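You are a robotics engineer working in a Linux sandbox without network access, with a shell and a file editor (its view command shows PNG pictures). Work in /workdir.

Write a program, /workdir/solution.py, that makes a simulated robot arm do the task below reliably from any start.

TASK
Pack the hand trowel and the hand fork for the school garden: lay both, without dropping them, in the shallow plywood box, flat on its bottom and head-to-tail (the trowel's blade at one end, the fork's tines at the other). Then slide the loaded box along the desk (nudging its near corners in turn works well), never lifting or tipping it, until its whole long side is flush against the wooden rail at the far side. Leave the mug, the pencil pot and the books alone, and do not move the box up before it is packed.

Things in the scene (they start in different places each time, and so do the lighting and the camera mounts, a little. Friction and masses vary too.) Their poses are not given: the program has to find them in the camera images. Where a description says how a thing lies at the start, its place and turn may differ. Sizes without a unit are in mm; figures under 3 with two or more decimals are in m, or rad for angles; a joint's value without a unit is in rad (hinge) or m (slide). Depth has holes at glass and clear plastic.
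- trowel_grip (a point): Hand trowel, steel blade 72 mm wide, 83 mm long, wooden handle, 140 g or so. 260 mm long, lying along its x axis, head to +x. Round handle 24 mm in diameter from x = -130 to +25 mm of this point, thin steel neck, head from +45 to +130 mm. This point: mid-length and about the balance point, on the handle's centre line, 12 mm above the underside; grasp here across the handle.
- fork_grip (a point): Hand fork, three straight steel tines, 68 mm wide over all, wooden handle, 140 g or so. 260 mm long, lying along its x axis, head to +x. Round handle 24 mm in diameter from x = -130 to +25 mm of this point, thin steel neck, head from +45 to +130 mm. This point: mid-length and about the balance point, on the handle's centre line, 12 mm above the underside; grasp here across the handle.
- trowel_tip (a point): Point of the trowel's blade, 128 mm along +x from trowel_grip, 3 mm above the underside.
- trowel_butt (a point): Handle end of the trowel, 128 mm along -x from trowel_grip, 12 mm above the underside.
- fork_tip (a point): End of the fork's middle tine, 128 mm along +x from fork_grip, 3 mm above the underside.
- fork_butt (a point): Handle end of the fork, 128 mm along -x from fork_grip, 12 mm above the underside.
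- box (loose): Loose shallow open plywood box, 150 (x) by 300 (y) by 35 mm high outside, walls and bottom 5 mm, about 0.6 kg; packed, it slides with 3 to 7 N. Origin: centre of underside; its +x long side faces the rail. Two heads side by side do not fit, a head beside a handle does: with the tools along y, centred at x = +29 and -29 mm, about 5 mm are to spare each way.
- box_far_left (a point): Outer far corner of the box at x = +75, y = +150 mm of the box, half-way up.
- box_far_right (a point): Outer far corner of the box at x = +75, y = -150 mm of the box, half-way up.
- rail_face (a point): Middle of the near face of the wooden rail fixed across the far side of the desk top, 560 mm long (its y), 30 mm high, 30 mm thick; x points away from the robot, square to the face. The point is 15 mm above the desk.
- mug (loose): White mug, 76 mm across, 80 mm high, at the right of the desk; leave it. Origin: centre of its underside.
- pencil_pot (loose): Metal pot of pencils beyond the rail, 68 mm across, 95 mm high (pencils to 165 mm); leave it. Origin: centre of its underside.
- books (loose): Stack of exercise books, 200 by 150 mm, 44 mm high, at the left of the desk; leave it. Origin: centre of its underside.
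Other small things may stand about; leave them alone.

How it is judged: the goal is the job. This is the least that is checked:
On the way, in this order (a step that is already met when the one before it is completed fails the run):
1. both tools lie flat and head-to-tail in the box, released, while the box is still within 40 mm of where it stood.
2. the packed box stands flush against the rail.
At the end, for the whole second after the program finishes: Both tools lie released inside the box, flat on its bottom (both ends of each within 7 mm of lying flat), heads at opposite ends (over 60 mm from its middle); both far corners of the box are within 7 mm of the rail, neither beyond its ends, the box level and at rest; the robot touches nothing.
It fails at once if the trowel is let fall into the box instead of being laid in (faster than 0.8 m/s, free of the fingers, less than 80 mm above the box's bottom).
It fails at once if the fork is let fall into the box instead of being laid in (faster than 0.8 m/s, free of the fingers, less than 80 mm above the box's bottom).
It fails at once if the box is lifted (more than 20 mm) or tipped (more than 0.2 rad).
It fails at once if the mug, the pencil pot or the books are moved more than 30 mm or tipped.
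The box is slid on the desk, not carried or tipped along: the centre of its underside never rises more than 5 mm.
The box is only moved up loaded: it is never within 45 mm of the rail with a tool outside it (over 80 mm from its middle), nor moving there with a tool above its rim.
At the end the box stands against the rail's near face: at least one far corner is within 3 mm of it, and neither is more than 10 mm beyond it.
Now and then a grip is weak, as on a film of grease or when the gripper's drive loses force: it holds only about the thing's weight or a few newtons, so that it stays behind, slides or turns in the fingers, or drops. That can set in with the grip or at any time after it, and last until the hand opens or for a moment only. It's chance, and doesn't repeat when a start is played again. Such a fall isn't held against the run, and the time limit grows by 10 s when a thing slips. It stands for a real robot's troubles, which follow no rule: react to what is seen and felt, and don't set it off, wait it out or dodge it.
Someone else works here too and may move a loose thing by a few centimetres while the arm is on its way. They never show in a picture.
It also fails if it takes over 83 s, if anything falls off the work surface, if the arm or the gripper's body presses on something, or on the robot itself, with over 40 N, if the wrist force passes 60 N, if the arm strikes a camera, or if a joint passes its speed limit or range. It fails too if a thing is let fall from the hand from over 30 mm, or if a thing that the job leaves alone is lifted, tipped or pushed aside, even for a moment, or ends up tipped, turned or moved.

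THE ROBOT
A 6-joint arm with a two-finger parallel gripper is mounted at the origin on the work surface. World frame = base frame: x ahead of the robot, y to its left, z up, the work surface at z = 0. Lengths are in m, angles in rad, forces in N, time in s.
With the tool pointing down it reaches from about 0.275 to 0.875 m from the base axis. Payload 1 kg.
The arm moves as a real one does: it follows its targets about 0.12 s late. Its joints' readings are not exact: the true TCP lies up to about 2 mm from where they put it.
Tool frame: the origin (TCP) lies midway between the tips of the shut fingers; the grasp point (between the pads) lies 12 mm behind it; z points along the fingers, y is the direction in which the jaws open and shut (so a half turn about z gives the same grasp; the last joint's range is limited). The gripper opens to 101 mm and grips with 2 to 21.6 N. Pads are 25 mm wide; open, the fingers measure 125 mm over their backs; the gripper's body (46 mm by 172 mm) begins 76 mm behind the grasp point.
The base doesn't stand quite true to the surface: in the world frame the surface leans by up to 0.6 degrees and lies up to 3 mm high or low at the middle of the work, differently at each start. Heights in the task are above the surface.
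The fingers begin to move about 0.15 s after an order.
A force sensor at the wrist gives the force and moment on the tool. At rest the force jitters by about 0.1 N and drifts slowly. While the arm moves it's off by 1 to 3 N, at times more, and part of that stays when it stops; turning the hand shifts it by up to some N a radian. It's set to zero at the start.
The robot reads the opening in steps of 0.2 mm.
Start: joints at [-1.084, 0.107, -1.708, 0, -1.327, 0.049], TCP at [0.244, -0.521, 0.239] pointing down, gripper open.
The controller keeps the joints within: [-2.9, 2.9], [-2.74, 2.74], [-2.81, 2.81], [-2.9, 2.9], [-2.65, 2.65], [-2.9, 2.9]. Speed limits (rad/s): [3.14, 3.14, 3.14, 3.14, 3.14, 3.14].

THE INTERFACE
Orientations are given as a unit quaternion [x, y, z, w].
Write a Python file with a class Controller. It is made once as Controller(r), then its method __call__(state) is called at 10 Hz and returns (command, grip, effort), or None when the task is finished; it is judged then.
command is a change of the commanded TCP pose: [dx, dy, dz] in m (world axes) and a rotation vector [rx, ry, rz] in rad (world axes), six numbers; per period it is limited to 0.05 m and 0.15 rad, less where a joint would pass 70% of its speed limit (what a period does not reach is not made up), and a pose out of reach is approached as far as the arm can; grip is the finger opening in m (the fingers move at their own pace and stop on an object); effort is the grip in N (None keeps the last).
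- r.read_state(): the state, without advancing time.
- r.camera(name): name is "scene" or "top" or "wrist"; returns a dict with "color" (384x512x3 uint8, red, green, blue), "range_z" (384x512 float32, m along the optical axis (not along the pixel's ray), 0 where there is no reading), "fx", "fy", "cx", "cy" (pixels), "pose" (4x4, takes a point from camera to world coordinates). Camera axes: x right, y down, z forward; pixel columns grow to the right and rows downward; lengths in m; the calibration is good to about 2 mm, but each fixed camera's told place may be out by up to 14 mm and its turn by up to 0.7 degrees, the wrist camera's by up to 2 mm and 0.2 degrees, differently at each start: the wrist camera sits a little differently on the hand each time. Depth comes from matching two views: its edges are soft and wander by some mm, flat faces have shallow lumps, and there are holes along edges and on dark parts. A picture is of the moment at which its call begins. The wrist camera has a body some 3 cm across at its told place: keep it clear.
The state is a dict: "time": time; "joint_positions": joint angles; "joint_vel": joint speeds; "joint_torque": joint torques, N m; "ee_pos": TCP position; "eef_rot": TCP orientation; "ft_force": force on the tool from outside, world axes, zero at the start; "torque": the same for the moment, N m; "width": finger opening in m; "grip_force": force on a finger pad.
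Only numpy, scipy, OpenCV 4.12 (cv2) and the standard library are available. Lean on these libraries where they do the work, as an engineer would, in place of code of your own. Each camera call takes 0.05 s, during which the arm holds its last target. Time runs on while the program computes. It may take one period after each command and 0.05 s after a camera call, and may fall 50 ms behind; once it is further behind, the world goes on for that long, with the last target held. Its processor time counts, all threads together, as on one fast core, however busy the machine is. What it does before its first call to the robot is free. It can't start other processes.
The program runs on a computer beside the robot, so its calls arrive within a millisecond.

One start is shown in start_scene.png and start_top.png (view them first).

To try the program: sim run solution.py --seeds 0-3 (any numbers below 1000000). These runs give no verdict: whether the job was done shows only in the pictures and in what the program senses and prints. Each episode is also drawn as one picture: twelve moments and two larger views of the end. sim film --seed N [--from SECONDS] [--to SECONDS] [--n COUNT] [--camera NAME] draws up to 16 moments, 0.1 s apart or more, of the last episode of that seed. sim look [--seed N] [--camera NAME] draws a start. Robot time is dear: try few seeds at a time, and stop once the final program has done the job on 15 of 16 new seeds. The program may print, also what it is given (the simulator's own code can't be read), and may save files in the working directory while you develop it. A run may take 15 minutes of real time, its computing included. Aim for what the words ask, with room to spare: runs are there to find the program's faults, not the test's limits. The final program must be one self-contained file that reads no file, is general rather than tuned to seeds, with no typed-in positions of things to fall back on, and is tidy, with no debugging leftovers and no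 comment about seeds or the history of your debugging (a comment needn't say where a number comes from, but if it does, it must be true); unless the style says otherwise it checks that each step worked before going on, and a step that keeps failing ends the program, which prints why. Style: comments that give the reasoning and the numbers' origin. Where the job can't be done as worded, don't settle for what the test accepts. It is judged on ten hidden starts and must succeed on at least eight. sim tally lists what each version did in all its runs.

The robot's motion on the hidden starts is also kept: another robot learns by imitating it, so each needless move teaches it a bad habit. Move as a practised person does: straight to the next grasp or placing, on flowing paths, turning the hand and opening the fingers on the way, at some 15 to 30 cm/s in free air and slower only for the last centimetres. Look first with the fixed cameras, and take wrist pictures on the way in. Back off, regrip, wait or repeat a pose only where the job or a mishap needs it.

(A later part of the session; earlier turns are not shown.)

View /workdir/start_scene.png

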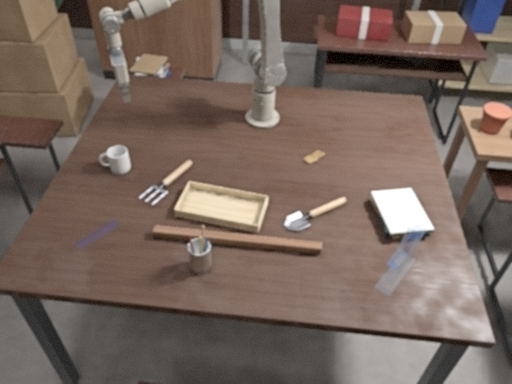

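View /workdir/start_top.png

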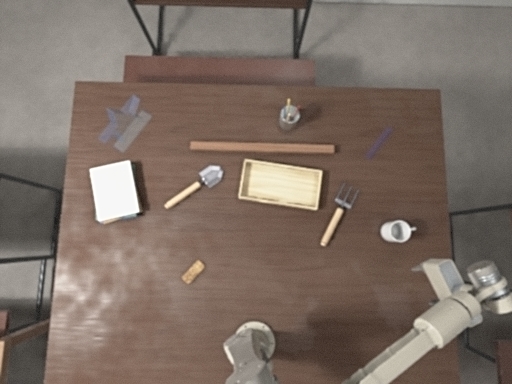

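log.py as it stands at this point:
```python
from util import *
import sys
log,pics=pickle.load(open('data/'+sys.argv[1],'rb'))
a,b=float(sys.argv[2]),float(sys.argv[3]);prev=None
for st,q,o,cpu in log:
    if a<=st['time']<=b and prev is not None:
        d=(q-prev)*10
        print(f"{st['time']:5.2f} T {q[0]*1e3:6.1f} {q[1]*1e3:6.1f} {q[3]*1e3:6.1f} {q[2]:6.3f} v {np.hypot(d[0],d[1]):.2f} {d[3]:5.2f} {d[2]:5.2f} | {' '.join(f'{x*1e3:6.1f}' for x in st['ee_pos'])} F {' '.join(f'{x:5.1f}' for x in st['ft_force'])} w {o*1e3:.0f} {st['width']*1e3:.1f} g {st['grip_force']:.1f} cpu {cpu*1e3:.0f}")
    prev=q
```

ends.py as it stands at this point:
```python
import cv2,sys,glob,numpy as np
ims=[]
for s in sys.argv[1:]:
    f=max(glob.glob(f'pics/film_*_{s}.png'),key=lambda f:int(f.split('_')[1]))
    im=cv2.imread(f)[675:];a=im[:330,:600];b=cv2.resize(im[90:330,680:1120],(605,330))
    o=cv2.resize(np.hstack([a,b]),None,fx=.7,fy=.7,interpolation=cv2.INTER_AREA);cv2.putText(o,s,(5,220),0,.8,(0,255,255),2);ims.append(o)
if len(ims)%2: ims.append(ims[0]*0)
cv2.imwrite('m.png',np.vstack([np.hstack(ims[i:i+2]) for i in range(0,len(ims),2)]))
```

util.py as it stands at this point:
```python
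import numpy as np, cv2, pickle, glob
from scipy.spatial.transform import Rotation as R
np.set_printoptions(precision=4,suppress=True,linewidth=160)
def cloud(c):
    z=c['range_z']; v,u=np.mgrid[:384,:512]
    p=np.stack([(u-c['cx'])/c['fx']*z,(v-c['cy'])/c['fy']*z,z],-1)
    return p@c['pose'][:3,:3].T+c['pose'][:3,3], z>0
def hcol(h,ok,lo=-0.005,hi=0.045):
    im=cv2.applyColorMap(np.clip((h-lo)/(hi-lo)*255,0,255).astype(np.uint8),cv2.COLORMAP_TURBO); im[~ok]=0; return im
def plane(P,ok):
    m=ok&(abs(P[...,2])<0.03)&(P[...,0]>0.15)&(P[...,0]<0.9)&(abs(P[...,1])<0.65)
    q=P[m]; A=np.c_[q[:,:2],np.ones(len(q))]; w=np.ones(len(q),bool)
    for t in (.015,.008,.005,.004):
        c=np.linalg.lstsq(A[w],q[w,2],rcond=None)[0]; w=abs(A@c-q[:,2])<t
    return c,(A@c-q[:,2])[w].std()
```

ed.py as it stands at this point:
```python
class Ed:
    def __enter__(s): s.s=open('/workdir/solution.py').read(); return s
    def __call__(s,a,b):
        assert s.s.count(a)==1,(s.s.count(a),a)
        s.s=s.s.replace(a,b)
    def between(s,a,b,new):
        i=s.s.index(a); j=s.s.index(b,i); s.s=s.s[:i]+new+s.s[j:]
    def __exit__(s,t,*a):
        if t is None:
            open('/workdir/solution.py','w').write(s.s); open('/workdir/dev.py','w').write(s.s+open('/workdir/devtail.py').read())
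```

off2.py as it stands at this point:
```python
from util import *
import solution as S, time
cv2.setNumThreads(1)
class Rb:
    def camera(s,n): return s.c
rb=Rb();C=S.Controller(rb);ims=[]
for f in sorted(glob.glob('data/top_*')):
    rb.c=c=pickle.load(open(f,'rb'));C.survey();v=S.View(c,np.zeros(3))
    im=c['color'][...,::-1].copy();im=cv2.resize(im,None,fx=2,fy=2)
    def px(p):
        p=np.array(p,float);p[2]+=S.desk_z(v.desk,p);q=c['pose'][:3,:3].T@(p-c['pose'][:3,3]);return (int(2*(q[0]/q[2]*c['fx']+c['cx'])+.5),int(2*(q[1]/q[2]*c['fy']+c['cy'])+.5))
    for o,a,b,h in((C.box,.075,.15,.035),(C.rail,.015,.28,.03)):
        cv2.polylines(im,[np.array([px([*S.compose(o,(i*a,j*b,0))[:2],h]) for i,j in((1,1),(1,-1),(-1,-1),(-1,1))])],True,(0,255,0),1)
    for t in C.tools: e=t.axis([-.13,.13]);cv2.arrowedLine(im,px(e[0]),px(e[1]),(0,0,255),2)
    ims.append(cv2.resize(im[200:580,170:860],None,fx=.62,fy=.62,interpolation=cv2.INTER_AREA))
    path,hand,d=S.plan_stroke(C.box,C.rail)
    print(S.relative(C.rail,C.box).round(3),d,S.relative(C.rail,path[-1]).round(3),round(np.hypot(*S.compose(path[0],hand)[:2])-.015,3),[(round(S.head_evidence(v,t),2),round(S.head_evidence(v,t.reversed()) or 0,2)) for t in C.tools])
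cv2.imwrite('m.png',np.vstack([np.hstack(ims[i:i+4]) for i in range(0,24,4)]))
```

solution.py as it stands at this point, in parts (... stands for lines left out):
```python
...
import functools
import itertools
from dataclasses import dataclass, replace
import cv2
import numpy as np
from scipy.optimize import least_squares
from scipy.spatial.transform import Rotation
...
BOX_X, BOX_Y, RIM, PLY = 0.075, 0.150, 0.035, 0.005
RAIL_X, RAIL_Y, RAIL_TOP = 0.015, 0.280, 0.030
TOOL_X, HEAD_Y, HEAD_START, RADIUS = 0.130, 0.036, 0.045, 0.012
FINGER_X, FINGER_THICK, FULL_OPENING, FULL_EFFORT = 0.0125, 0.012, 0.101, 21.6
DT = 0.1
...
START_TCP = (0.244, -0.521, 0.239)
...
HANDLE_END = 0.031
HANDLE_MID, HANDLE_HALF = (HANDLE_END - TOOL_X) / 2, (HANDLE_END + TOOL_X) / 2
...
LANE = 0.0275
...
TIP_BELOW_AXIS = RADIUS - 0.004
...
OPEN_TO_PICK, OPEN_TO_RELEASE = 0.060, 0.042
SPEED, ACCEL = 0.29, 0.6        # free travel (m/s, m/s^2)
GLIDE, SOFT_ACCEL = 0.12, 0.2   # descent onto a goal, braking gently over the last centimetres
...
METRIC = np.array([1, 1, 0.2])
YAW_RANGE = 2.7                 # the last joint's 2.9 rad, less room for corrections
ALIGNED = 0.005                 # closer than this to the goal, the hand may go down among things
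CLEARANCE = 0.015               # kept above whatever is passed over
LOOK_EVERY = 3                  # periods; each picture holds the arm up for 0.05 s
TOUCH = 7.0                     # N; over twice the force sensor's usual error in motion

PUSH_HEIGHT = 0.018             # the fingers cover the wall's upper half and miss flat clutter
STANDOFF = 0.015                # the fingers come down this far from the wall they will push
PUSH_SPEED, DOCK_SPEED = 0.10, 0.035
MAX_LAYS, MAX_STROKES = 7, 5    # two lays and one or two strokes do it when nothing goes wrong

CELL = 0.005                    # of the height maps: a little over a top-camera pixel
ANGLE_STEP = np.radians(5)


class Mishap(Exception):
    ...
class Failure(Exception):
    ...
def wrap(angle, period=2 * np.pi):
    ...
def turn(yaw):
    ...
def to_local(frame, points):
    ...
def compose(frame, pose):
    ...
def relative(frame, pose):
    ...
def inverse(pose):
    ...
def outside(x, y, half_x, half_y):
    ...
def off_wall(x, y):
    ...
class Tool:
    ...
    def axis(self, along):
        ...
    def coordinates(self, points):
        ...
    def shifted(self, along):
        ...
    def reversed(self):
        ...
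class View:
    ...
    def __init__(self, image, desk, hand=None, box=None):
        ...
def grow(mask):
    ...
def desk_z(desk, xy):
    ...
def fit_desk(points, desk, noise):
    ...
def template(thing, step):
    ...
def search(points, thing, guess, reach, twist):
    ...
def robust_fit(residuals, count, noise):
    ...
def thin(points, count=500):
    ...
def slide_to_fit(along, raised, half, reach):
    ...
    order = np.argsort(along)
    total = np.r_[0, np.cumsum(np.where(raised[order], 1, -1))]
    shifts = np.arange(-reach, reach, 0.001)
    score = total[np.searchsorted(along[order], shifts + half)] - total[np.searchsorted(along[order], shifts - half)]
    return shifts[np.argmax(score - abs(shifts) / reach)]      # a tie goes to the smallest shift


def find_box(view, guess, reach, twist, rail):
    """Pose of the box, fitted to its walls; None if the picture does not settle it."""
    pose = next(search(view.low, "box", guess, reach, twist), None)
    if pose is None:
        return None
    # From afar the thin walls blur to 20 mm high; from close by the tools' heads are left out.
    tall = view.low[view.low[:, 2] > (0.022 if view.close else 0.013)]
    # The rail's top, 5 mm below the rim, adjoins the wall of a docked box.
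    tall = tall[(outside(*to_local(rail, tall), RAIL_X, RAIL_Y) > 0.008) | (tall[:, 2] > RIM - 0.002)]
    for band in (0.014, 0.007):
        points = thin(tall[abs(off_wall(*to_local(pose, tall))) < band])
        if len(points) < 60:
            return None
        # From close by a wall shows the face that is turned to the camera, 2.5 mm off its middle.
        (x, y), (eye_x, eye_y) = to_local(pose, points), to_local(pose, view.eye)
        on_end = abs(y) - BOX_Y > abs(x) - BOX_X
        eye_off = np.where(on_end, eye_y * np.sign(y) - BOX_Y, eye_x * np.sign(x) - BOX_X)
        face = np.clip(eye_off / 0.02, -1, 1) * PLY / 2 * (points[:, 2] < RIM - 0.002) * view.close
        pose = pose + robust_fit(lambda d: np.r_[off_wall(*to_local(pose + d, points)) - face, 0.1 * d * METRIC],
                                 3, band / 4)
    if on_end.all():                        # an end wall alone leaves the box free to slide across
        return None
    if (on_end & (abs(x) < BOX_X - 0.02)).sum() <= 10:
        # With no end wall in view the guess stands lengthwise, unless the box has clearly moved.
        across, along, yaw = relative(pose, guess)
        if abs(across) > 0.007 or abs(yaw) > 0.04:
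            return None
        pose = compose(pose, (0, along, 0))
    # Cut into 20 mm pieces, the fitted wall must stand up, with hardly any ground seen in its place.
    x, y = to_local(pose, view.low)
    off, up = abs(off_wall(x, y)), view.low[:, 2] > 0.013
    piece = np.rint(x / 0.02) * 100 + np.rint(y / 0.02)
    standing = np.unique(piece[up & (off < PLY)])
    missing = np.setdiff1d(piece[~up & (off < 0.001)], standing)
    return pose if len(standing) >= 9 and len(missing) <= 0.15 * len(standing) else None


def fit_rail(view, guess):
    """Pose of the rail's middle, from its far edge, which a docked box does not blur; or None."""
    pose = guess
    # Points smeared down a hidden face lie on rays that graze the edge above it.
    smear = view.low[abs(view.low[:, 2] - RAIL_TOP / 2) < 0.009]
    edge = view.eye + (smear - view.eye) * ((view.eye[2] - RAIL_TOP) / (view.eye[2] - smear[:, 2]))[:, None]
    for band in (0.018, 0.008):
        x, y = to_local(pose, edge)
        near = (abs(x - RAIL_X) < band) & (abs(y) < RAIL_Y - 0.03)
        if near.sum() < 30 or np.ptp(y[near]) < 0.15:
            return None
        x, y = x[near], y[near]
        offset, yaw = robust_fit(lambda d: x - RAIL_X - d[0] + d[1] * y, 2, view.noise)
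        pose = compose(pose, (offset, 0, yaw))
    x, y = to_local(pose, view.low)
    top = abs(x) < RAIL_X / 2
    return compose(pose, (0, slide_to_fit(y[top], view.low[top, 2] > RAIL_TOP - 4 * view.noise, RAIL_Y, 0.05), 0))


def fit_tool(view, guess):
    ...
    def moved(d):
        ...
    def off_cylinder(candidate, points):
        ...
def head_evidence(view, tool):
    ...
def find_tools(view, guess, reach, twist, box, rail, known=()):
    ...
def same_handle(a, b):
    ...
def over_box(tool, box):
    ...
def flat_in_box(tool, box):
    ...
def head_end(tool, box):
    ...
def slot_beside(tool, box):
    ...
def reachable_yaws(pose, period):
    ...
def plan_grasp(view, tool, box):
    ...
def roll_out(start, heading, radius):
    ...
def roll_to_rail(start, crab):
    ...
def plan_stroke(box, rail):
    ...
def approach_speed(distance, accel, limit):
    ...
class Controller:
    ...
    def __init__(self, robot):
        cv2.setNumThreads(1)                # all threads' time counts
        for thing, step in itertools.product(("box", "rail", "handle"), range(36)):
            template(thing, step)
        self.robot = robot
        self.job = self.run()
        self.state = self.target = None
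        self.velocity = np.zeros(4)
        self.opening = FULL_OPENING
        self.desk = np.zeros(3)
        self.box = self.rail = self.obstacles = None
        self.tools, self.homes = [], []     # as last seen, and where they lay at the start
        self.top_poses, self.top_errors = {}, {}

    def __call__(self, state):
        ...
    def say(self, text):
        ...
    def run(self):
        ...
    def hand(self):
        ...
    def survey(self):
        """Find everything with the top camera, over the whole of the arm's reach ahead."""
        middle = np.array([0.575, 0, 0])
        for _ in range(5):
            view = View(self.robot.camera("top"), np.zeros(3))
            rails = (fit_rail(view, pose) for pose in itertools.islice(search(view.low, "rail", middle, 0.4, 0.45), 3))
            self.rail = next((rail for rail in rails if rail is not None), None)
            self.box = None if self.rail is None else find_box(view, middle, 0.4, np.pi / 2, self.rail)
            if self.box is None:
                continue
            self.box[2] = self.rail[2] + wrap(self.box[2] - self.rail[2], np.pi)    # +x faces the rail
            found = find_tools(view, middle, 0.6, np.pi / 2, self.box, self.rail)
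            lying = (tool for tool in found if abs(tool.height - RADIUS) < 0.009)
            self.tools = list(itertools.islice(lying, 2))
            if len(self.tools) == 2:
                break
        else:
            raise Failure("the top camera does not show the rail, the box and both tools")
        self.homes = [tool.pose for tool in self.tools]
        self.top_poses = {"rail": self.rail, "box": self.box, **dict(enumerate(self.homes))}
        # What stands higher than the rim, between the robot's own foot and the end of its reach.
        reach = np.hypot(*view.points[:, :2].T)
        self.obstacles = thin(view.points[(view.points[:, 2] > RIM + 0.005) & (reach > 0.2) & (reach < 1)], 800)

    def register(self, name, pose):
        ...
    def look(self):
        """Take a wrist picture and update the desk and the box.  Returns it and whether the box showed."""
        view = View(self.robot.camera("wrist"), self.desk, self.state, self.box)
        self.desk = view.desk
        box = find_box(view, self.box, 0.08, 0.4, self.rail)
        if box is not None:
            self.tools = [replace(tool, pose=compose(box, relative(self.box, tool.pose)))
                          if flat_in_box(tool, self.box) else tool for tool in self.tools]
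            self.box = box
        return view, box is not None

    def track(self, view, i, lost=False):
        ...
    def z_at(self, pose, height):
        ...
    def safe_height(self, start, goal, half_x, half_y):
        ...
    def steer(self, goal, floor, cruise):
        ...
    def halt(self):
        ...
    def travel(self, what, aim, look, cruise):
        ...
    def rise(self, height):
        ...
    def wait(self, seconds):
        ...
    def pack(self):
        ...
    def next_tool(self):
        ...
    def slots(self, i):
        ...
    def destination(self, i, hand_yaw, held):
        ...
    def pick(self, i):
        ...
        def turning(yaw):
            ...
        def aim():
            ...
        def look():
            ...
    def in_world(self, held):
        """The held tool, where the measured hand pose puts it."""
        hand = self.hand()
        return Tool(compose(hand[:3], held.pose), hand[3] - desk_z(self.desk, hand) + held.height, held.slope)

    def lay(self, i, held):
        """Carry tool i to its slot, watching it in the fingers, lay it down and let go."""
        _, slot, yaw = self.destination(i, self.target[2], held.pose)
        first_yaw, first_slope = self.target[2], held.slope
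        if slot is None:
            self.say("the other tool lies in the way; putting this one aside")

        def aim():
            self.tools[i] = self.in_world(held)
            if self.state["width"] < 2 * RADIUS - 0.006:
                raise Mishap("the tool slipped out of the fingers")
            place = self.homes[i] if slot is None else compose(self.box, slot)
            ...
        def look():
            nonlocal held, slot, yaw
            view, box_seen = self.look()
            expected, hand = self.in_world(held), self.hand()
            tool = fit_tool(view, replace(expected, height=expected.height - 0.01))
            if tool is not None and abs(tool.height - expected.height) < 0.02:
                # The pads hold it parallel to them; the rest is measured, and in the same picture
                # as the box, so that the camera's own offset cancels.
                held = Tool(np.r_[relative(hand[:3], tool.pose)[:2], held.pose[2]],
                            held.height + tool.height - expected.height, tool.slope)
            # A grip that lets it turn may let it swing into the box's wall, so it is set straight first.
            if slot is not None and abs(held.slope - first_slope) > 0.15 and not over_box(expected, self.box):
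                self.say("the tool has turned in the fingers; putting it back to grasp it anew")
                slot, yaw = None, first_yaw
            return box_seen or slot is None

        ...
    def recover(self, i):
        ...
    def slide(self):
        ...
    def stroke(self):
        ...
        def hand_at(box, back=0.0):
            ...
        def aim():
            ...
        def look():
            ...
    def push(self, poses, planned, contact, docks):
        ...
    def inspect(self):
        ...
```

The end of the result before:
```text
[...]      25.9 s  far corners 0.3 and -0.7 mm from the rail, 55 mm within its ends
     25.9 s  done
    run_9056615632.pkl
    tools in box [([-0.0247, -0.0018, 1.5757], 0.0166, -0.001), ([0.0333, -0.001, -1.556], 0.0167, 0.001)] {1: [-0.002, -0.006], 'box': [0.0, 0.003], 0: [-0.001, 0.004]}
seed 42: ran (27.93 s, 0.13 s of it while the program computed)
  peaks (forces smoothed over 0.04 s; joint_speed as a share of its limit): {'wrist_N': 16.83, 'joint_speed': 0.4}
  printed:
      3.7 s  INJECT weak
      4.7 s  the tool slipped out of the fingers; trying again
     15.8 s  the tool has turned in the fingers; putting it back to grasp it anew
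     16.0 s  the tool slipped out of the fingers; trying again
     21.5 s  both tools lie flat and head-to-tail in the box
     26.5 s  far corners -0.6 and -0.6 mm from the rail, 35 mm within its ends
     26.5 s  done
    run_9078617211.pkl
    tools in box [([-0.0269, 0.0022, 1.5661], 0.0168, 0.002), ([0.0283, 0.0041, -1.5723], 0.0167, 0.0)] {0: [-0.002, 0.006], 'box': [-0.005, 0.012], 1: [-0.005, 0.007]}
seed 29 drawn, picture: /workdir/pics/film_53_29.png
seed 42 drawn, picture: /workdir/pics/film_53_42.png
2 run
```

```bash
cd /workdir; python3 log.py run_9056615632.pkl 16.2 19.2 | cut -c1-125; python3 log.py run_9078617211.pkl 15.2 16.9| cut -c1-125;  python3 ends.py 29 42
```

View /workdir/m.png

```text
16.27 T  374.8   11.2   79.3  0.851 v 0.27  0.00  0.57 |  386.9   67.7   81.9 F  -3.2  -1.3  -2.4 w 0 23.3 g 21.6 cpu 52
16.43 T  372.8  -15.3   79.3  0.908 v 0.27  0.00  0.57 |  377.8   38.9   81.4 F  -3.9   2.6  -1.8 w 0 23.3 g 21.6 cpu 0
16.52 T  370.7  -41.9   79.3  0.966 v 0.27  0.00  0.57 |  377.4   15.4   82.8 F  -2.1   0.4  -1.0 w 0 23.8 g 2.0 cpu 0
16.62 T  368.7  -68.4   79.6  1.023 v 0.27  0.00  0.57 |  375.3  -10.4   82.8 F  -4.5  -1.3  -0.3 w 0 23.8 g 2.0 cpu 31
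16.77 T  366.8  -95.0   79.6  1.080 v 0.27  0.00  0.57 |  372.9  -40.5   82.5 F  -1.8   2.1  -1.8 w 0 23.8 g 2.0 cpu 0
16.88 T  364.9 -120.7   79.6  1.136 v 0.26  0.00  0.56 |  370.0  -64.8   82.6 F  -3.9  -1.0   0.3 w 0 24.2 g 1.9 cpu 0
16.98 T  363.5 -139.7   87.1  1.177 v 0.19  0.08  0.41 |  368.0  -89.9   82.4 F  -3.7  -0.4  -1.3 w 0 24.0 g 1.9 cpu 47
17.12 T  362.6 -151.7  102.1  1.203 v 0.12  0.15  0.26 |  365.5 -119.3   82.8 F  -2.7   0.4  -1.8 w 0 24.0 g 2.0 cpu 0
17.23 T  362.1 -165.1  111.3  1.226 v 0.13  0.09  0.22 |  362.5 -135.8   88.1 F  -1.8  -1.9  -2.0 w 0 24.0 g 2.0 cpu 0
17.32 T  361.8 -172.8  113.8  1.239 v 0.08  0.02  0.13 |  362.2 -148.9  100.8 F  -2.2   0.2  -1.4 w 0 23.8 g 2.0 cpu 0
17.43 T  361.7 -174.2  108.8  1.241 v 0.01 -0.05  0.02 |  363.3 -162.5  111.7 F  -3.2  -2.0  -0.5 w 0 23.8 g 2.0 cpu 0
17.52 T  361.7 -174.2   96.8  1.241 v 0.00 -0.12  0.00 |  363.0 -171.0  115.6 F  -3.1  -1.9   0.4 w 0 23.8 g 2.0 cpu 0
17.62 T  361.7 -174.2   84.8  1.241 v 0.00 -0.12  0.00 |  363.1 -173.9  111.6 F  -3.7  -1.8  -0.1 w 0 23.8 g 2.0 cpu 0
17.73 T  361.7 -174.2   72.8  1.241 v 0.00 -0.12  0.00 |  363.5 -174.5  100.6 F  -3.3  -0.2  -0.5 w 0 23.8 g 2.0 cpu 0
17.82 T  361.7 -174.2   60.8  1.241 v 0.00 -0.12  0.00 |  361.7 -173.8   86.6 F  -3.2  -1.1  -1.2 w 0 23.8 g 2.0 cpu 0
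17.93 T  361.7 -174.2   48.9  1.241 v 0.00 -0.12  0.00 |  361.5 -173.7   73.9 F  -3.1  -1.5  -1.1 w 0 23.8 g 2.0 cpu 0
18.02 T  361.7 -174.2   39.0  1.241 v 0.00 -0.10  0.00 |  361.7 -173.9   61.9 F  -2.3  -0.8  -0.5 w 0 23.8 g 2.0 cpu 0
18.12 T  361.7 -174.2   31.1  1.241 v 0.00 -0.08  0.00 |  361.5 -173.9   50.0 F  -3.2  -1.1  -1.2 w 0 23.8 g 2.0 cpu 0
18.23 T  361.7 -174.2   25.2  1.241 v 0.00 -0.06  0.00 |  361.3 -173.9   39.8 F  -3.6  -1.6  -2.2 w 0 23.8 g 2.0 cpu 0
18.32 T  361.7 -174.2   21.2  1.241 v 0.00 -0.04  0.00 |  361.5 -174.0   31.8 F  -3.0  -0.7  -1.6 w 0 23.8 g 2.0 cpu 1
18.43 T  361.7 -174.2   19.4  1.241 v 0.00 -0.02  0.00 |  361.5 -174.0   25.7 F  -2.8  -1.3  -0.8 w 0 23.8 g 2.0 cpu 0
18.52 T  361.7 -174.2   19.4  1.241 v 0.00  0.00  0.00 |  361.6 -174.1   21.7 F  -2.7  -1.1  -1.4 w 0 23.8 g 2.0 cpu 0
18.62 T  361.7 -174.2   19.4  1.241 v 0.00  0.00  0.00 |  361.5 -174.0   19.5 F  -2.8  -0.8  -0.6 w 42 23.8 g 2.0 cpu 0
18.73 T  361.7 -174.2   19.4  1.241 v 0.00  0.00  0.00 |  361.8 -174.1   19.3 F  -3.4  -1.1  -0.6 w 42 23.3 g 21.6 cpu 0
18.82 T  361.7 -174.2   19.4  1.241 v 0.00  0.00  0.00 |  361.9 -174.2   19.3 F  -3.2  -0.9  -0.3 w 42 26.4 g 0.0 cpu 0
18.93 T  361.7 -174.2   26.9  1.241 v 0.00  0.07  0.00 |  362.5 -174.4   19.6 F  -2.7  -1.2   0.3 w 42 38.1 g 0.0 cpu 0
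19.02 T  361.7 -174.2   41.9  1.241 v 0.00  0.15  0.00 |  361.5 -174.0   19.5 F  -3.1  -0.6  -0.6 w 42 41.6 g 0.0 cpu 0
19.12 T  361.7 -174.2   56.8  1.241 v 0.00  0.15  0.00 |  359.3 -173.1   24.6 F  -2.6  -1.0  -1.0 w 42 42.0 g 0.0 cpu 0
15.28 T  386.7  260.7   31.6  2.526 v 0.00  0.15  0.00 |  386.6  260.9    9.4 F   0.6   0.3  -1.5 w 0 23.5 g 21.6 cpu 0
15.38 T  386.7  260.7   51.9  2.526 v 0.00  0.20  0.00 |  383.3  258.5   13.5 F  -1.0   0.0  -2.0 w 0 23.5 g 21.6 cpu 0
15.48 T  386.7  260.7   66.8  2.526 v 0.00  0.15  0.00 |  383.7  258.8   27.2 F  -0.9  -0.8  -2.0 w 0 23.5 g 21.6 cpu 29
15.63 T  389.0  255.0   75.6  2.505 v 0.06  0.09 -0.22 |  387.9  262.1   52.2 F   1.4   0.8  -0.6 w 0 23.5 g 21.6 cpu 0
15.73 T  393.5  243.6   77.8  2.461 v 0.12  0.02 -0.43 |  384.3  259.2   62.5 F  -1.5  -0.8  -2.1 w 0 23.5 g 21.6 cpu 0
15.83 T  395.8  237.9   87.4  2.440 v 0.06  0.10 -0.22 |  388.8  256.3   73.1 F  -1.3   0.6  -1.6 w 0 23.3 g 21.6 cpu 48
15.98 T  404.8  229.8   89.5  2.430 v 0.12  0.02 -0.10 |  393.9  244.3   78.9 F  -1.1   0.2  -0.2 w 42 10.8 g 0.0 cpu 0
16.08 T  416.9  222.6   89.5  2.436 v 0.14  0.00  0.06 |  395.0  238.1   84.7 F  -1.2  -1.5   0.5 w 42 1.3 g 0.0 cpu 0
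16.18 T  423.9  218.5   89.5  2.439 v 0.08  0.00  0.03 |  404.3  231.7   89.1 F  -0.3  -0.6   0.7 w 42 3.5 g 0.0 cpu 0
16.28 T  425.1  217.8   86.1  2.440 v 0.01 -0.03  0.01 |  415.1  224.3   89.3 F   0.9  -1.4  -0.1 w 42 16.1 g 0.0 cpu 0
16.38 T  425.1  217.8   84.8  2.440 v 0.00 -0.01  0.00 |  422.1  219.4   88.6 F   0.8  -0.9   0.1 w 42 30.1 g 0.0 cpu 0
16.48 T  419.6  221.7   76.1  2.455 v 0.07 -0.09  0.16 |  424.5  218.0   86.1 F  -0.4  -0.5   0.1 w 60 40.3 g 0.0 cpu 76
16.63 T  416.0  224.0   60.7  2.462 v 0.04 -0.15  0.07 |  425.5  218.5   84.1 F  -0.0  -1.5  -0.0 w 60 42.0 g 0.0 cpu 42
16.78 T  416.0  224.0   48.7  2.462 v 0.00 -0.12  0.00 |  419.5  221.7   74.9 F  -1.0  -1.9   0.5 w 60 50.8 g 0.0 cpu 0
16.88 T  416.0  224.0   37.1  2.462 v 0.00 -0.12  0.00 |  417.9  224.9   63.5 F  -0.8   0.5  -0.3 w 60 58.7 g 0.0 cpu 0
```

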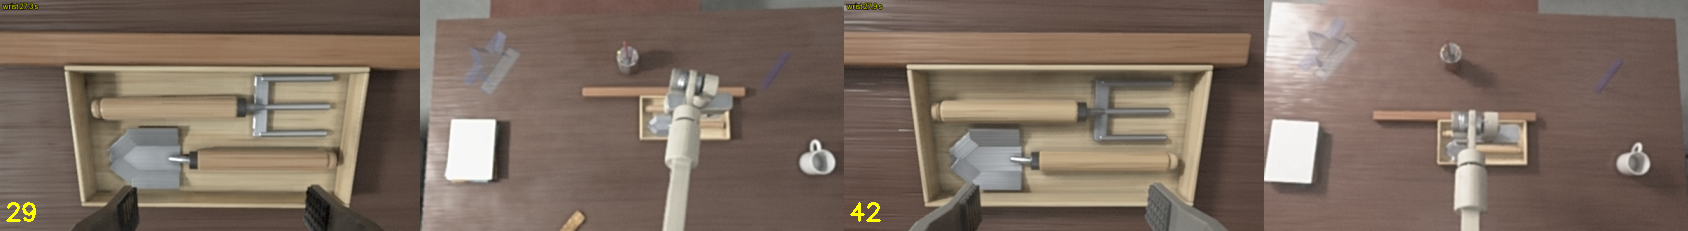

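```bash
cd /workdir; awk 'length>120' solution.py; md5sum solution.py; sim run solution.py --seeds 100-107 | grep -v drawn; python3 ends.py 100 101 102 103 104 105 106 107
```

View /workdir/m.png

```text
8415ce6b8c72d38eebfcb26254fc70c3  solution.py
seed 100: ran (21.47 s, 0.12 s of it while the program computed)
  peaks (forces smoothed over 0.04 s; joint_speed as a share of its limit): {'wrist_N': 17.19, 'joint_speed': 0.46}
  printed:
     14.6 s  both tools lie flat and head-to-tail in the box
     20.1 s  far corners -0.1 and -0.3 mm from the rail, 70 mm within its ends
     20.1 s  done
seed 101: ran (21.42 s, 0.12 s of it while the program computed)
  peaks (forces smoothed over 0.04 s; joint_speed as a share of its limit): {'wrist_N': 15.92, 'joint_speed': 0.45}
  printed:
     14.3 s  both tools lie flat and head-to-tail in the box
     20.1 s  far corners -0.6 and -0.4 mm from the rail, 24 mm within its ends
     20.1 s  done
seed 102: ran (20.61 s, 0.11 s of it while the program computed)
  peaks (forces smoothed over 0.04 s; joint_speed as a share of its limit): {'wrist_N': 15.2, 'joint_speed': 0.42}; upsets: ['trowel was moved 26 mm at 1.1 s']
  printed:
     13.7 s  both tools lie flat and head-to-tail in the box
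     19.3 s  far corners -0.6 and -0.2 mm from the rail, 101 mm within its ends
     19.3 s  done
seed 103: ran (29.09 s, 0.19 s of it while the program computed)
  peaks (forces smoothed over 0.04 s; joint_speed as a share of its limit): {'wrist_N': 22.2, 'joint_speed': 0.43}; upsets: ['trowel was moved 18 mm at 8.2 s']
  printed:
     14.9 s  the tool does not lie flat; laying it again
     17.3 s  the tool does not lie flat; laying it again
     19.8 s  the tool does not lie flat; laying it again
     22.2 s  the tool does not lie flat; laying it again
     24.7 s  the tool does not lie flat; laying it again
     27.7 s  the tool does not lie flat; laying it again
     27.7 s  giving up: the tools are not packed after 7 tries
seed 104: ran (21.57 s, 0.12 s of it while the program computed)
  peaks (forces smoothed over 0.04 s; joint_speed as a share of its limit): {'wrist_N': 13.56, 'joint_speed': 0.43}
  printed:
     15.1 s  both tools lie flat and head-to-tail in the box
     20.2 s  far corners 0.9 and -1.3 mm from the rail, 126 mm within its ends
     20.2 s  done
seed 105: ran (28.89 s, 0.14 s of it while the program computed)
  peaks (forces smoothed over 0.04 s; joint_speed as a share of its limit): {'wrist_N': 22.51, 'joint_speed': 0.45}; upsets: ['trowel was moved 29 mm at 8.7 s']
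  printed:
     15.1 s  the tool does not lie flat; laying it again
     17.5 s  the tool does not lie flat; laying it again
     20.0 s  the tool does not lie flat; laying it again
     22.4 s  the tool does not lie flat; laying it again
     24.9 s  the tool does not lie flat; laying it again
     27.5 s  the tool does not lie flat; laying it again
     27.5 s  giving up: the tools are not packed after 7 tries
seed 106: ran (21.26 s, 0.11 s of it while the program computed)
  peaks (forces smoothed over 0.04 s; joint_speed as a share of its limit): {'wrist_N': 17.34, 'joint_speed': 0.46}
  printed:
     14.5 s  both tools lie flat and head-to-tail in the box
     19.9 s  far corners -0.7 and -1.5 mm from the rail, 79 mm within its ends
     19.9 s  done
seed 107: ran (21.98 s, 0.13 s of it while the program computed)
  peaks (forces smoothed over 0.04 s; joint_speed as a share of its limit): {'wrist_N': 17.59, 'joint_speed': 0.41}
  printed:
     14.7 s  both tools lie flat and head-to-tail in the box
     20.6 s  far corners -1.2 and -0.3 mm from the rail, 26 mm within its ends
     20.6 s  done
8 run
```

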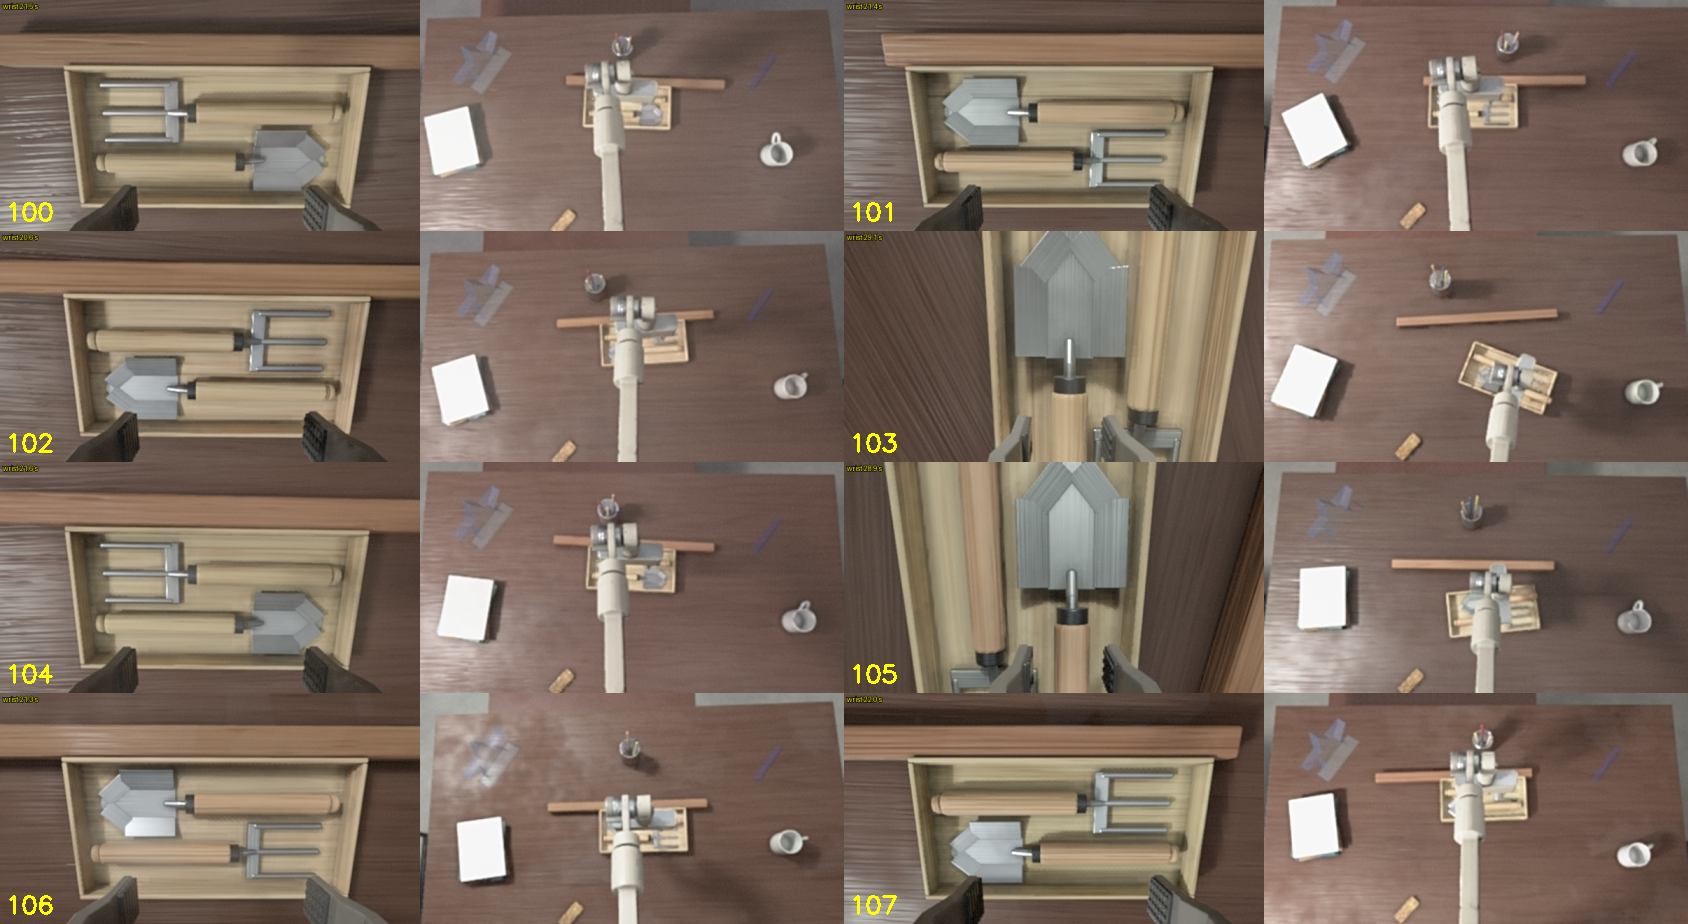

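```bash
cd /workdir; rm data/run_84* data/run_85*; sed 's/^MAX_LAYS, MAX_STROKES = 7, 5/MAX_LAYS, MAX_STROKES = 3, 5/' dev.py > dev3.py; sim run dev3.py --seeds 103,105 | tee o.txt; for f in $(grep -o 'run_[0-9]*.pkl' o.txt); do python3 - $f <<'E'
from util import *
import solution as S, sys
log,pics=pickle.load(open('data/'+sys.argv[1],'rb'))
for p in pics:
    st=p['state']
    if p['name']!='wrist' or st['time']<12: continue
    v=S.View(p['im'],p['desk'],st,p['box']);x,y=S.to_local(p['box'],v.points);o=S.off_wall(x,y)
    fl=v.points[(o<-.008)&(v.points[:,2]<.008)];dk=v.points[(o>.02)&(abs(v.points[:,2])<.004)]
    T=[next(S.find_tools(v,t[0],.03,.3,p['box'],p['rail']),None) for t in p['tools']]
    print(round(st['time'],2),round(st['ee_pos'][2],3),round(st['width'],3),v.desk,len(dk),'floor',np.median(fl[:,2]).round(4),[t and (S.relative(p['box'],t.pose).round(3).tolist(),((t.axis([-.13,.13])[:,2]-.017)*1e3).round(1).tolist()) for t in T])
E
done
```

```text
seed 103: ran (22.34 s, 0.09 s of it while the program computed)
  peaks (forces smoothed over 0.04 s; joint_speed as a share of its limit): {'wrist_N': 17.44, 'joint_speed': 0.43}; upsets: ['trowel was moved 18 mm at 8.1 s']
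  printed:
     14.8 s  both tools lie flat and head-to-tail in the box
     20.9 s  far corners -1.0 and -0.8 mm from the rail, 37 mm within its ends
     20.9 s  done
    run_9241986430.pkl
    tools in box [([0.0279, -0.0001, -1.5734], 0.0165, -0.001), ([-0.0271, -0.0004, 1.5697], 0.0169, 0.002)] {0: [-0.005, -0.023], 'box': [-0.001, -0.02], 1: [-0.004, -0.042]}
seed 105: ran (22.11 s, 0.11 s of it while the program computed)
  peaks (forces smoothed over 0.04 s; joint_speed as a share of its limit): {'wrist_N': 18.85, 'joint_speed': 0.45}; upsets: ['trowel was moved 29 mm at 8.7 s']
  printed:
     15.3 s  both tools lie flat and head-to-tail in the box
     20.7 s  far corners -1.2 and -0.6 mm from the rail, 61 mm within its ends
     20.7 s  done
    run_9247222189.pkl
    tools in box [([0.0287, -0.002, 1.575], 0.0165, 0.001), ([-0.0276, 0.0011, -1.5626], 0.0164, -0.002)] {1: [-0.013, -0.023], 'box': [-0.017, -0.018], 0: [0.002, 0.001]}
seed 103 drawn, picture: /workdir/pics/film_63_103.png
seed 105 drawn, picture: /workdir/pics/film_63_105.png
2 run
12.29 0.075 0.024 [ 0.0039  0.0015 -0.0033] 23110 floor 0.0051 [([0.028, 0.02, -1.578], [-2.1, 3.6]), ([-0.104, 0.18, 1.16], [67.1, 66.3])]
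12.64 0.075 0.024 [ 0.0049  0.0017 -0.0038] 19476 floor 0.0052 [([0.029, 0.002, -1.572], [-0.4, 0.1]), ([-0.073, 0.105, 1.338], [68.0, 66.4])]
12.99 0.075 0.024 [ 0.0061  0.0015 -0.0042] 19330 floor 0.0052 [([0.029, 0.002, -1.571], [-0.4, -0.3]), ([-0.044, 0.035, 1.488], [67.8, 65.5])]
13.34 0.069 0.024 [ 0.0064  0.0017 -0.0044] 19179 floor 0.0052 [None, ([-0.028, 0.003, 1.57], [61.8, 59.7])]
14.79 0.026 0.042 [ 0.0064  0.001  -0.0044] 12897 floor 0.0053 [([0.028, -0.005, -1.572], [-0.2, -0.2]), ([-0.027, -0.0, 1.569], [-0.1, -0.6])]
14.94 0.047 0.042 [ 0.0064  0.0015 -0.0044] 15930 floor 0.0053 [([0.028, -0.0, -1.569], [-0.2, -0.3]), ([-0.027, 0.0, 1.573], [-0.1, -0.3])]
15.29 0.098 0.057 [ 0.0061  0.0013 -0.0042] 20026 floor 0.0053 [([0.028, -0.001, -1.572], [-0.3, -0.3]), ([-0.027, 0.001, 1.569], [-0.2, -0.4])]
15.64 0.109 0.1 [ 0.0055  0.0021 -0.0039] 19300 floor 0.0053 [([0.027, -0.001, -1.574], [-0.1, -0.8]), ([-0.028, 0.001, 1.57], [-0.1, -0.7])]
15.99 0.103 0.101 [ 0.005   0.0026 -0.0036] 17494 floor 0.0053 [([0.027, -0.001, -1.573], [0.2, -1.3]), ([-0.028, 0.001, 1.569], [-0.2, -0.6])]
16.34 0.077 0.101 [ 0.0042  0.0034 -0.0034] 15636 floor 0.0054 [([0.028, -0.0, -1.583], [2.6, -3.2]), ([-0.027, 0.001, 1.564], [-0.1, -0.3])]
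16.69 0.049 0.101 [ 0.0046  0.0036 -0.0035] 14429 floor 0.0053 [([-0.027, 0.002, 1.564], [0.5, -1.5]), ([-0.027, -0.0, 1.566], [-0.2, -0.2])]
20.94 0.153 0.101 [ 0.0045  0.0034 -0.0029] 18587 floor 0.0053 [([0.026, -0.001, -1.575], [-0.4, -0.6]), ([-0.029, -0.001, 1.568], [-0.3, 0.1])]
12.31 0.081 0.024 [-0.0053  0.0026  0.0069] 24607 floor 0.005 [([0.05, 0.255, 0.607], [67.7, 65.9]), None]
12.66 0.081 0.024 [-0.0047  0.0022  0.0068] 23908 floor 0.005 [([0.043, 0.187, 0.875], [68.9, 65.7]), None]
13.01 0.082 0.024 [-0.0042  0.0019  0.0068] 18833 floor 0.0049 [([0.037, 0.119, 1.143], [69.5, 66.1]), ([-0.027, 0.003, -1.563], [-1.1, 1.8])]
13.36 0.082 0.024 [-0.0035  0.0021  0.0066] 15165 floor 0.005 [([0.032, 0.049, 1.394], [70.3, 65.8]), ([-0.026, 0.003, -1.557], [-0.8, 0.0])]
13.71 0.081 0.024 [-0.0032  0.0022  0.0065] 15045 floor 0.005 [([0.028, 0.006, 1.561], [69.4, 65.1]), ([-0.027, 0.001, -1.563], [-0.5, -0.5])]
15.26 0.032 0.042 [-0.0033  0.0014  0.0066] 11505 floor 0.0052 [([0.028, -0.001, 1.585], [-0.2, -0.6]), ([-0.028, -0.003, -1.563], [-0.5, -0.4])]
15.41 0.054 0.042 [-0.0033  0.0021  0.0066] 12132 floor 0.0051 [([0.029, -0.0, 1.576], [-0.5, -0.5]), ([-0.028, -0.002, -1.567], [-0.7, -0.3])]
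15.76 0.105 0.057 [-0.0032  0.0015  0.0065] 15210 floor 0.0051 [([0.028, -0.001, 1.575], [-0.6, -0.4]), ([-0.028, 0.002, -1.567], [-0.4, -0.6])]
16.11 0.117 0.1 [-0.0035  0.0018  0.0066] 16383 floor 0.0051 [([0.028, 0.0, 1.584], [0.1, -1.0]), ([-0.028, 0.001, -1.564], [-0.5, -0.8])]
16.46 0.117 0.101 [-0.0038  0.0021  0.0067] 17508 floor 0.0051 [([0.028, -0.001, 1.577], [-0.5, -0.6]), ([-0.028, 0.001, -1.562], [-0.5, -0.8])]
16.81 0.093 0.101 [-0.0039  0.0026  0.0067] 15509 floor 0.0051 [([0.028, -0.001, 1.576], [-0.4, -0.4]), ([-0.028, 0.002, -1.562], [-0.7, -0.3])]
17.16 0.065 0.101 [-0.0028  0.0022  0.0062] 15026 floor 0.005 [None, ([-0.028, 0.001, -1.564], [-0.6, -0.8])]
20.71 0.16 0.101 [-0.0035  0.0026  0.0068] 18324 floor 0.0051 [([0.029, -0.0, 1.577], [-0.4, -0.9]), ([-0.027, 0.001, -1.559], [-0.4, -1.0])]
```

```bash
cd /workdir; ls pics/*_103.png pics/*_105.png; python3 -c "
import cv2,glob,numpy as np
o=[]
for s in (103,105):
    f=sorted(glob.glob(f'pics/film_*_{s}.png'))[0];im=cv2.imread(f)[675:]
    o.append(np.hstack([im[:,:600],cv2.resize(im[130:280,820:1020],None,fx=3,fy=3,interpolation=cv2.INTER_CUBIC)]))
cv2.imwrite('m.png',np.vstack(o))"
```

View /workdir/m.png

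```text
pics/film_61_103.png
pics/film_61_105.png
pics/film_63_103.png
pics/film_63_105.png
```

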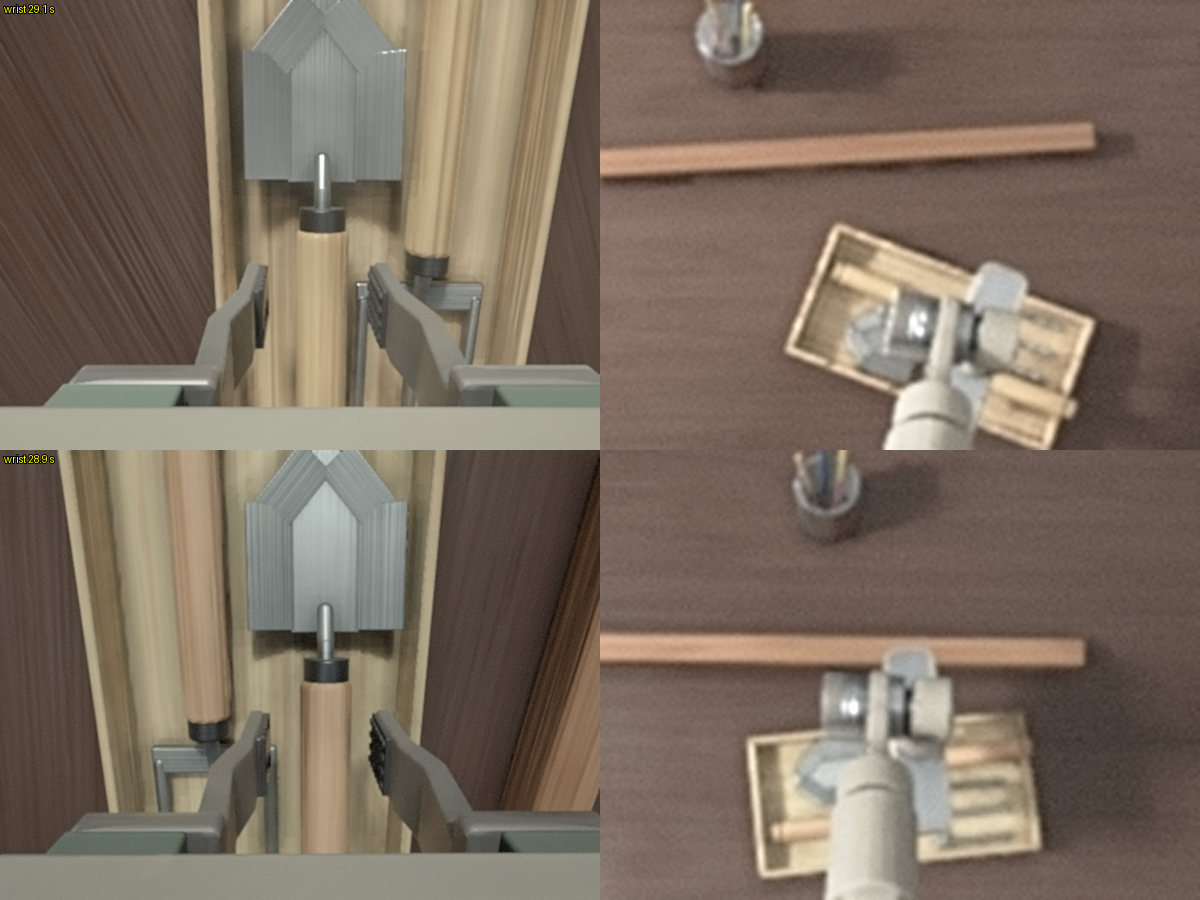

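```bash
cd /workdir; cat > off3.py <<'E'
from util import *
import solution as S, sys
cv2.setNumThreads(1)
rng=np.random.default_rng(0);n=bad=whole=none=0
for f in sorted(glob.glob('data/run_*.pkl')):
    try: log,pics=pickle.load(open(f,'rb'))
    except Exception: continue
    W=[p for p in pics if p['name']=='wrist']
    pre=[p for p in W if p['state']['width']<.09];pre=[p for p in pre if p['state']['time']<=max(q['state']['time'] for q in W if abs(q['state']['width']-.042)<.002)]
    ref=np.median([p['box'] for p in pre[len(pre)//3:]],axis=0);ends=[]
    for p in pre:
        v=S.View(p['im'],p['desk'],p['state'],p['box'])
        for k in range(6):
            r=S.find_box(v,S.compose(ref,rng.normal(0,[.0015,.003,.005])),.08,.4,p['rail']);n+=1
            if isinstance(r,tuple): r,e=r
            else: e=False
            if k==0 and p['state']['width']<.03: ends.append('E' if e else '.' if r is None else 'w')
            if k==0 and p['state']['width']>.03 and ends and ends[-1]!=' ': ends.append(' ')
            if r is None: none+=1;continue
            d=S.relative(ref,r)
            if abs(d[1])>(.005 if e else .012) or abs(d[0])>.004 or abs(d[2])>.025: bad+=1;print('  ',f,round(p['state']['time'],2),d,e)
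    print(f,''.join(ends))
print(n,'none',none,'bad',bad)
E
python3 off3.py | tail -40
```

```text
data/run_8851522693.pkl ....wwww ..wwwwww 
data/run_8853628768.pkl ....wwwww .wwwwww 
data/run_8855933136.pkl wwwwwww . .....www 
   data/run_8859031750.pkl 1.83 [ 0.0014 -0.0654  0.0113] False
   data/run_8859031750.pkl 1.83 [ 0.0014 -0.0659  0.0114] False
   data/run_8859031750.pkl 1.83 [ 0.0014 -0.0656  0.0138] False
   data/run_8859031750.pkl 1.83 [ 0.0015 -0.0665  0.0088] False
   data/run_8859031750.pkl 1.83 [ 0.0015 -0.0665  0.0094] False
data/run_8859031750.pkl .ww.www ...wwwww 
data/run_8909524105.pkl . .wwwwwww .....ww 
   data/run_9056615632.pkl 15.93 [-0.0444 -0.0021 -0.0032] False
   data/run_9056615632.pkl 15.93 [-0.0443 -0.0021 -0.0028] False
   data/run_9056615632.pkl 15.93 [-0.0443 -0.0021 -0.0027] False
data/run_9056615632.pkl .w.www www ....wwww 
   data/run_9078617211.pkl 3.88 [ 0.0005 -0.0029 -0.0338] False
   data/run_9078617211.pkl 3.88 [ 0.0005 -0.0029 -0.0338] False
   data/run_9078617211.pkl 3.88 [ 0.0006 -0.0029 -0.0351] False
   data/run_9078617211.pkl 3.88 [ 0.0005 -0.0029 -0.0338] False
   data/run_9078617211.pkl 3.88 [ 0.0005 -0.0029 -0.0338] False
   data/run_9078617211.pkl 3.88 [ 0.0005 -0.0029 -0.0338] False
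data/run_9078617211.pkl ww wwwwwww .. .wwwww 
   data/run_9241986430.pkl 0.59 [-0.0068 -0.0009  0.0143] False
   data/run_9241986430.pkl 0.59 [-0.0068 -0.0009  0.0143] False
data/run_9241986430.pkl .wwwwww ...wwwww 
data/run_9247222189.pkl .wwwwww ...wwwww 
1602 none 461 bad 16
```

```bash
cd /workdir; python3 - <<'E'
from ed import Ed
with Ed() as rep:
    rep.between("def find_box(","def fit_rail(",'''def find_box(view, guess, reach, twist, rail):
    """Pose of the box, fitted to its walls (None if unsure), and whether an end wall showed.

    From close by only the rim counts as proof of a wall: a packed handle is just 6 mm lower.
    From afar the thin walls blur to about 20 mm high, but the box is still empty then.
    """
    rim_from, face_from = (RIM - 0.0035, 0.022) if view.close else (0.013, 0.013)
    on_rim = view.low[:, 2] > rim_from
    pose = next(search(np.c_[view.low[:, :2], view.low[:, 2] * on_rim], "box", guess, reach, twist), None)
    if pose is None:
        return None, False
    # The rail's top adjoins the wall of a docked box and would pull the fit.
    off_rail = outside(*to_local(rail, view.low), RAIL_X, RAIL_Y) > 0.008
    walls = view.low[(on_rim | off_rail) & (view.low[:, 2] > face_from)]
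    for band in (0.014, 0.007):
        points = thin(walls[abs(off_wall(*to_local(pose, walls))) < band])
        if len(points) < 60:
            return None, False
        # From close by a wall shows the face that is turned to the camera, 2.5 mm off its middle.
        (x, y), (eye_x, eye_y) = to_local(pose, points), to_local(pose, view.eye)
        eye_off = np.where(abs(y) - BOX_Y > abs(x) - BOX_X, eye_y * np.sign(y) - BOX_Y, eye_x * np.sign(x) - BOX_X)
        face = np.clip(eye_off / 0.02, -1, 1) * PLY / 2 * (points[:, 2] < RIM - 0.002) * view.close
        pose = pose + robust_fit(lambda d: np.r_[off_wall(*to_local(pose + d, points)) - face, 0.1 * d * METRIC],
                                 3, band / 4)

    def pieces(which):
        """Which 20 mm pieces of the fitted walls the chosen points fall on."""
        return np.unique(np.rint(x[which] / 0.02) * 100 + np.rint(y[which] / 0.02))

    x, y = to_local(pose, view.low)
    standing = on_rim & (abs(off_wall(x, y)) < PLY)
    if len(pieces(standing & (abs(y) < BOX_Y - 0.015))) < 3:    # too little of a long side
        return None, False
    end_seen = len(pieces(standing & (abs(x) < BOX_X - 0.015))) >= 3
    if not end_seen:
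        # The guess then stands lengthwise, unless the box has clearly been moved.
        across, along, yaw = relative(pose, guess)
        if abs(across) > 0.007 or abs(yaw) > 0.04:
            return None, False
        pose = compose(pose, (0, along, 0))
        x, y = to_local(pose, view.low)
    # Enough wall must stand, and hardly anything lower may be seen in its place.
    there = pieces(on_rim & (abs(off_wall(x, y)) < PLY))
    missing = np.setdiff1d(pieces((view.low[:, 2] < 0.013) & (abs(off_wall(x, y)) < 0.001)), there)
    return (pose, end_seen) if len(there) >= 9 and len(missing) <= 0.15 * len(there) else (None, False)


''')
    rep("else find_box(view, middle, 0.4, np.pi / 2, self.rail)","else find_box(view, middle, 0.4, np.pi / 2, self.rail)[0]")
    rep('''        """Take a wrist picture and update the desk and the box.  Returns it and whether the box showed."""''',
        '''        """Take a wrist picture and update the desk and the box; returns it and whether the box showed."""''')
    rep('''        box = find_box(view, self.box, 0.08, 0.4, self.rail)
''','''        box, end_seen = find_box(view, self.box, 0.08, 0.4, self.rail)
        self.end_seen |= end_seen
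''')
    rep('''        self.top_poses, self.top_errors = {}, {}
''','''        self.top_poses, self.top_errors = {}, {}
        self.end_seen = False               # whether an end of the box has shown since the last grasp
''')
    rep("            return box_seen or slot is None\n","            # From right above the slot the box's ends are out of view, so one must have shown on the way.\n            return (box_seen and self.end_seen) or slot is None\n")
    rep("        first_yaw, first_slope = self.target[2], held.slope\n","        first_yaw, first_slope = self.target[2], held.slope\n        self.end_seen = False\n")
E
python3 off3.py | tail -40; python3 off2.py | wc -l
```

```text
data/run_8851522693.pkl ....EEEw ...EEEww 
data/run_8853628768.pkl ......EEw .EEEEww 
data/run_8855933136.pkl .wwwwww . .....EEw 
data/run_8859031750.pkl .w..EEw ...EEEEw 
data/run_8909524105.pkl . ..E.EwEw .....EE 
data/run_9056615632.pkl ...EEw www ......EE 
   data/run_9078617211.pkl 3.88 [ 0.0006 -0.0029 -0.0351] True
   data/run_9078617211.pkl 3.88 [ 0.0006 -0.0029 -0.0351] True
   data/run_9078617211.pkl 3.88 [ 0.0006 -0.0029 -0.0351] True
   data/run_9078617211.pkl 3.88 [ 0.0005 -0.0029 -0.0338] True
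   data/run_9078617211.pkl 3.88 [ 0.0005 -0.0029 -0.0338] True
   data/run_9078617211.pkl 3.88 [ 0.0005 -0.0029 -0.0338] True
data/run_9078617211.pkl EE EEwEEww .. ..EEEw 
data/run_9241986430.pkl ..EEEEw .....EEw 
data/run_9247222189.pkl .EEEEEw ...E.EEw 
1602 none 647 bad 6
24
```

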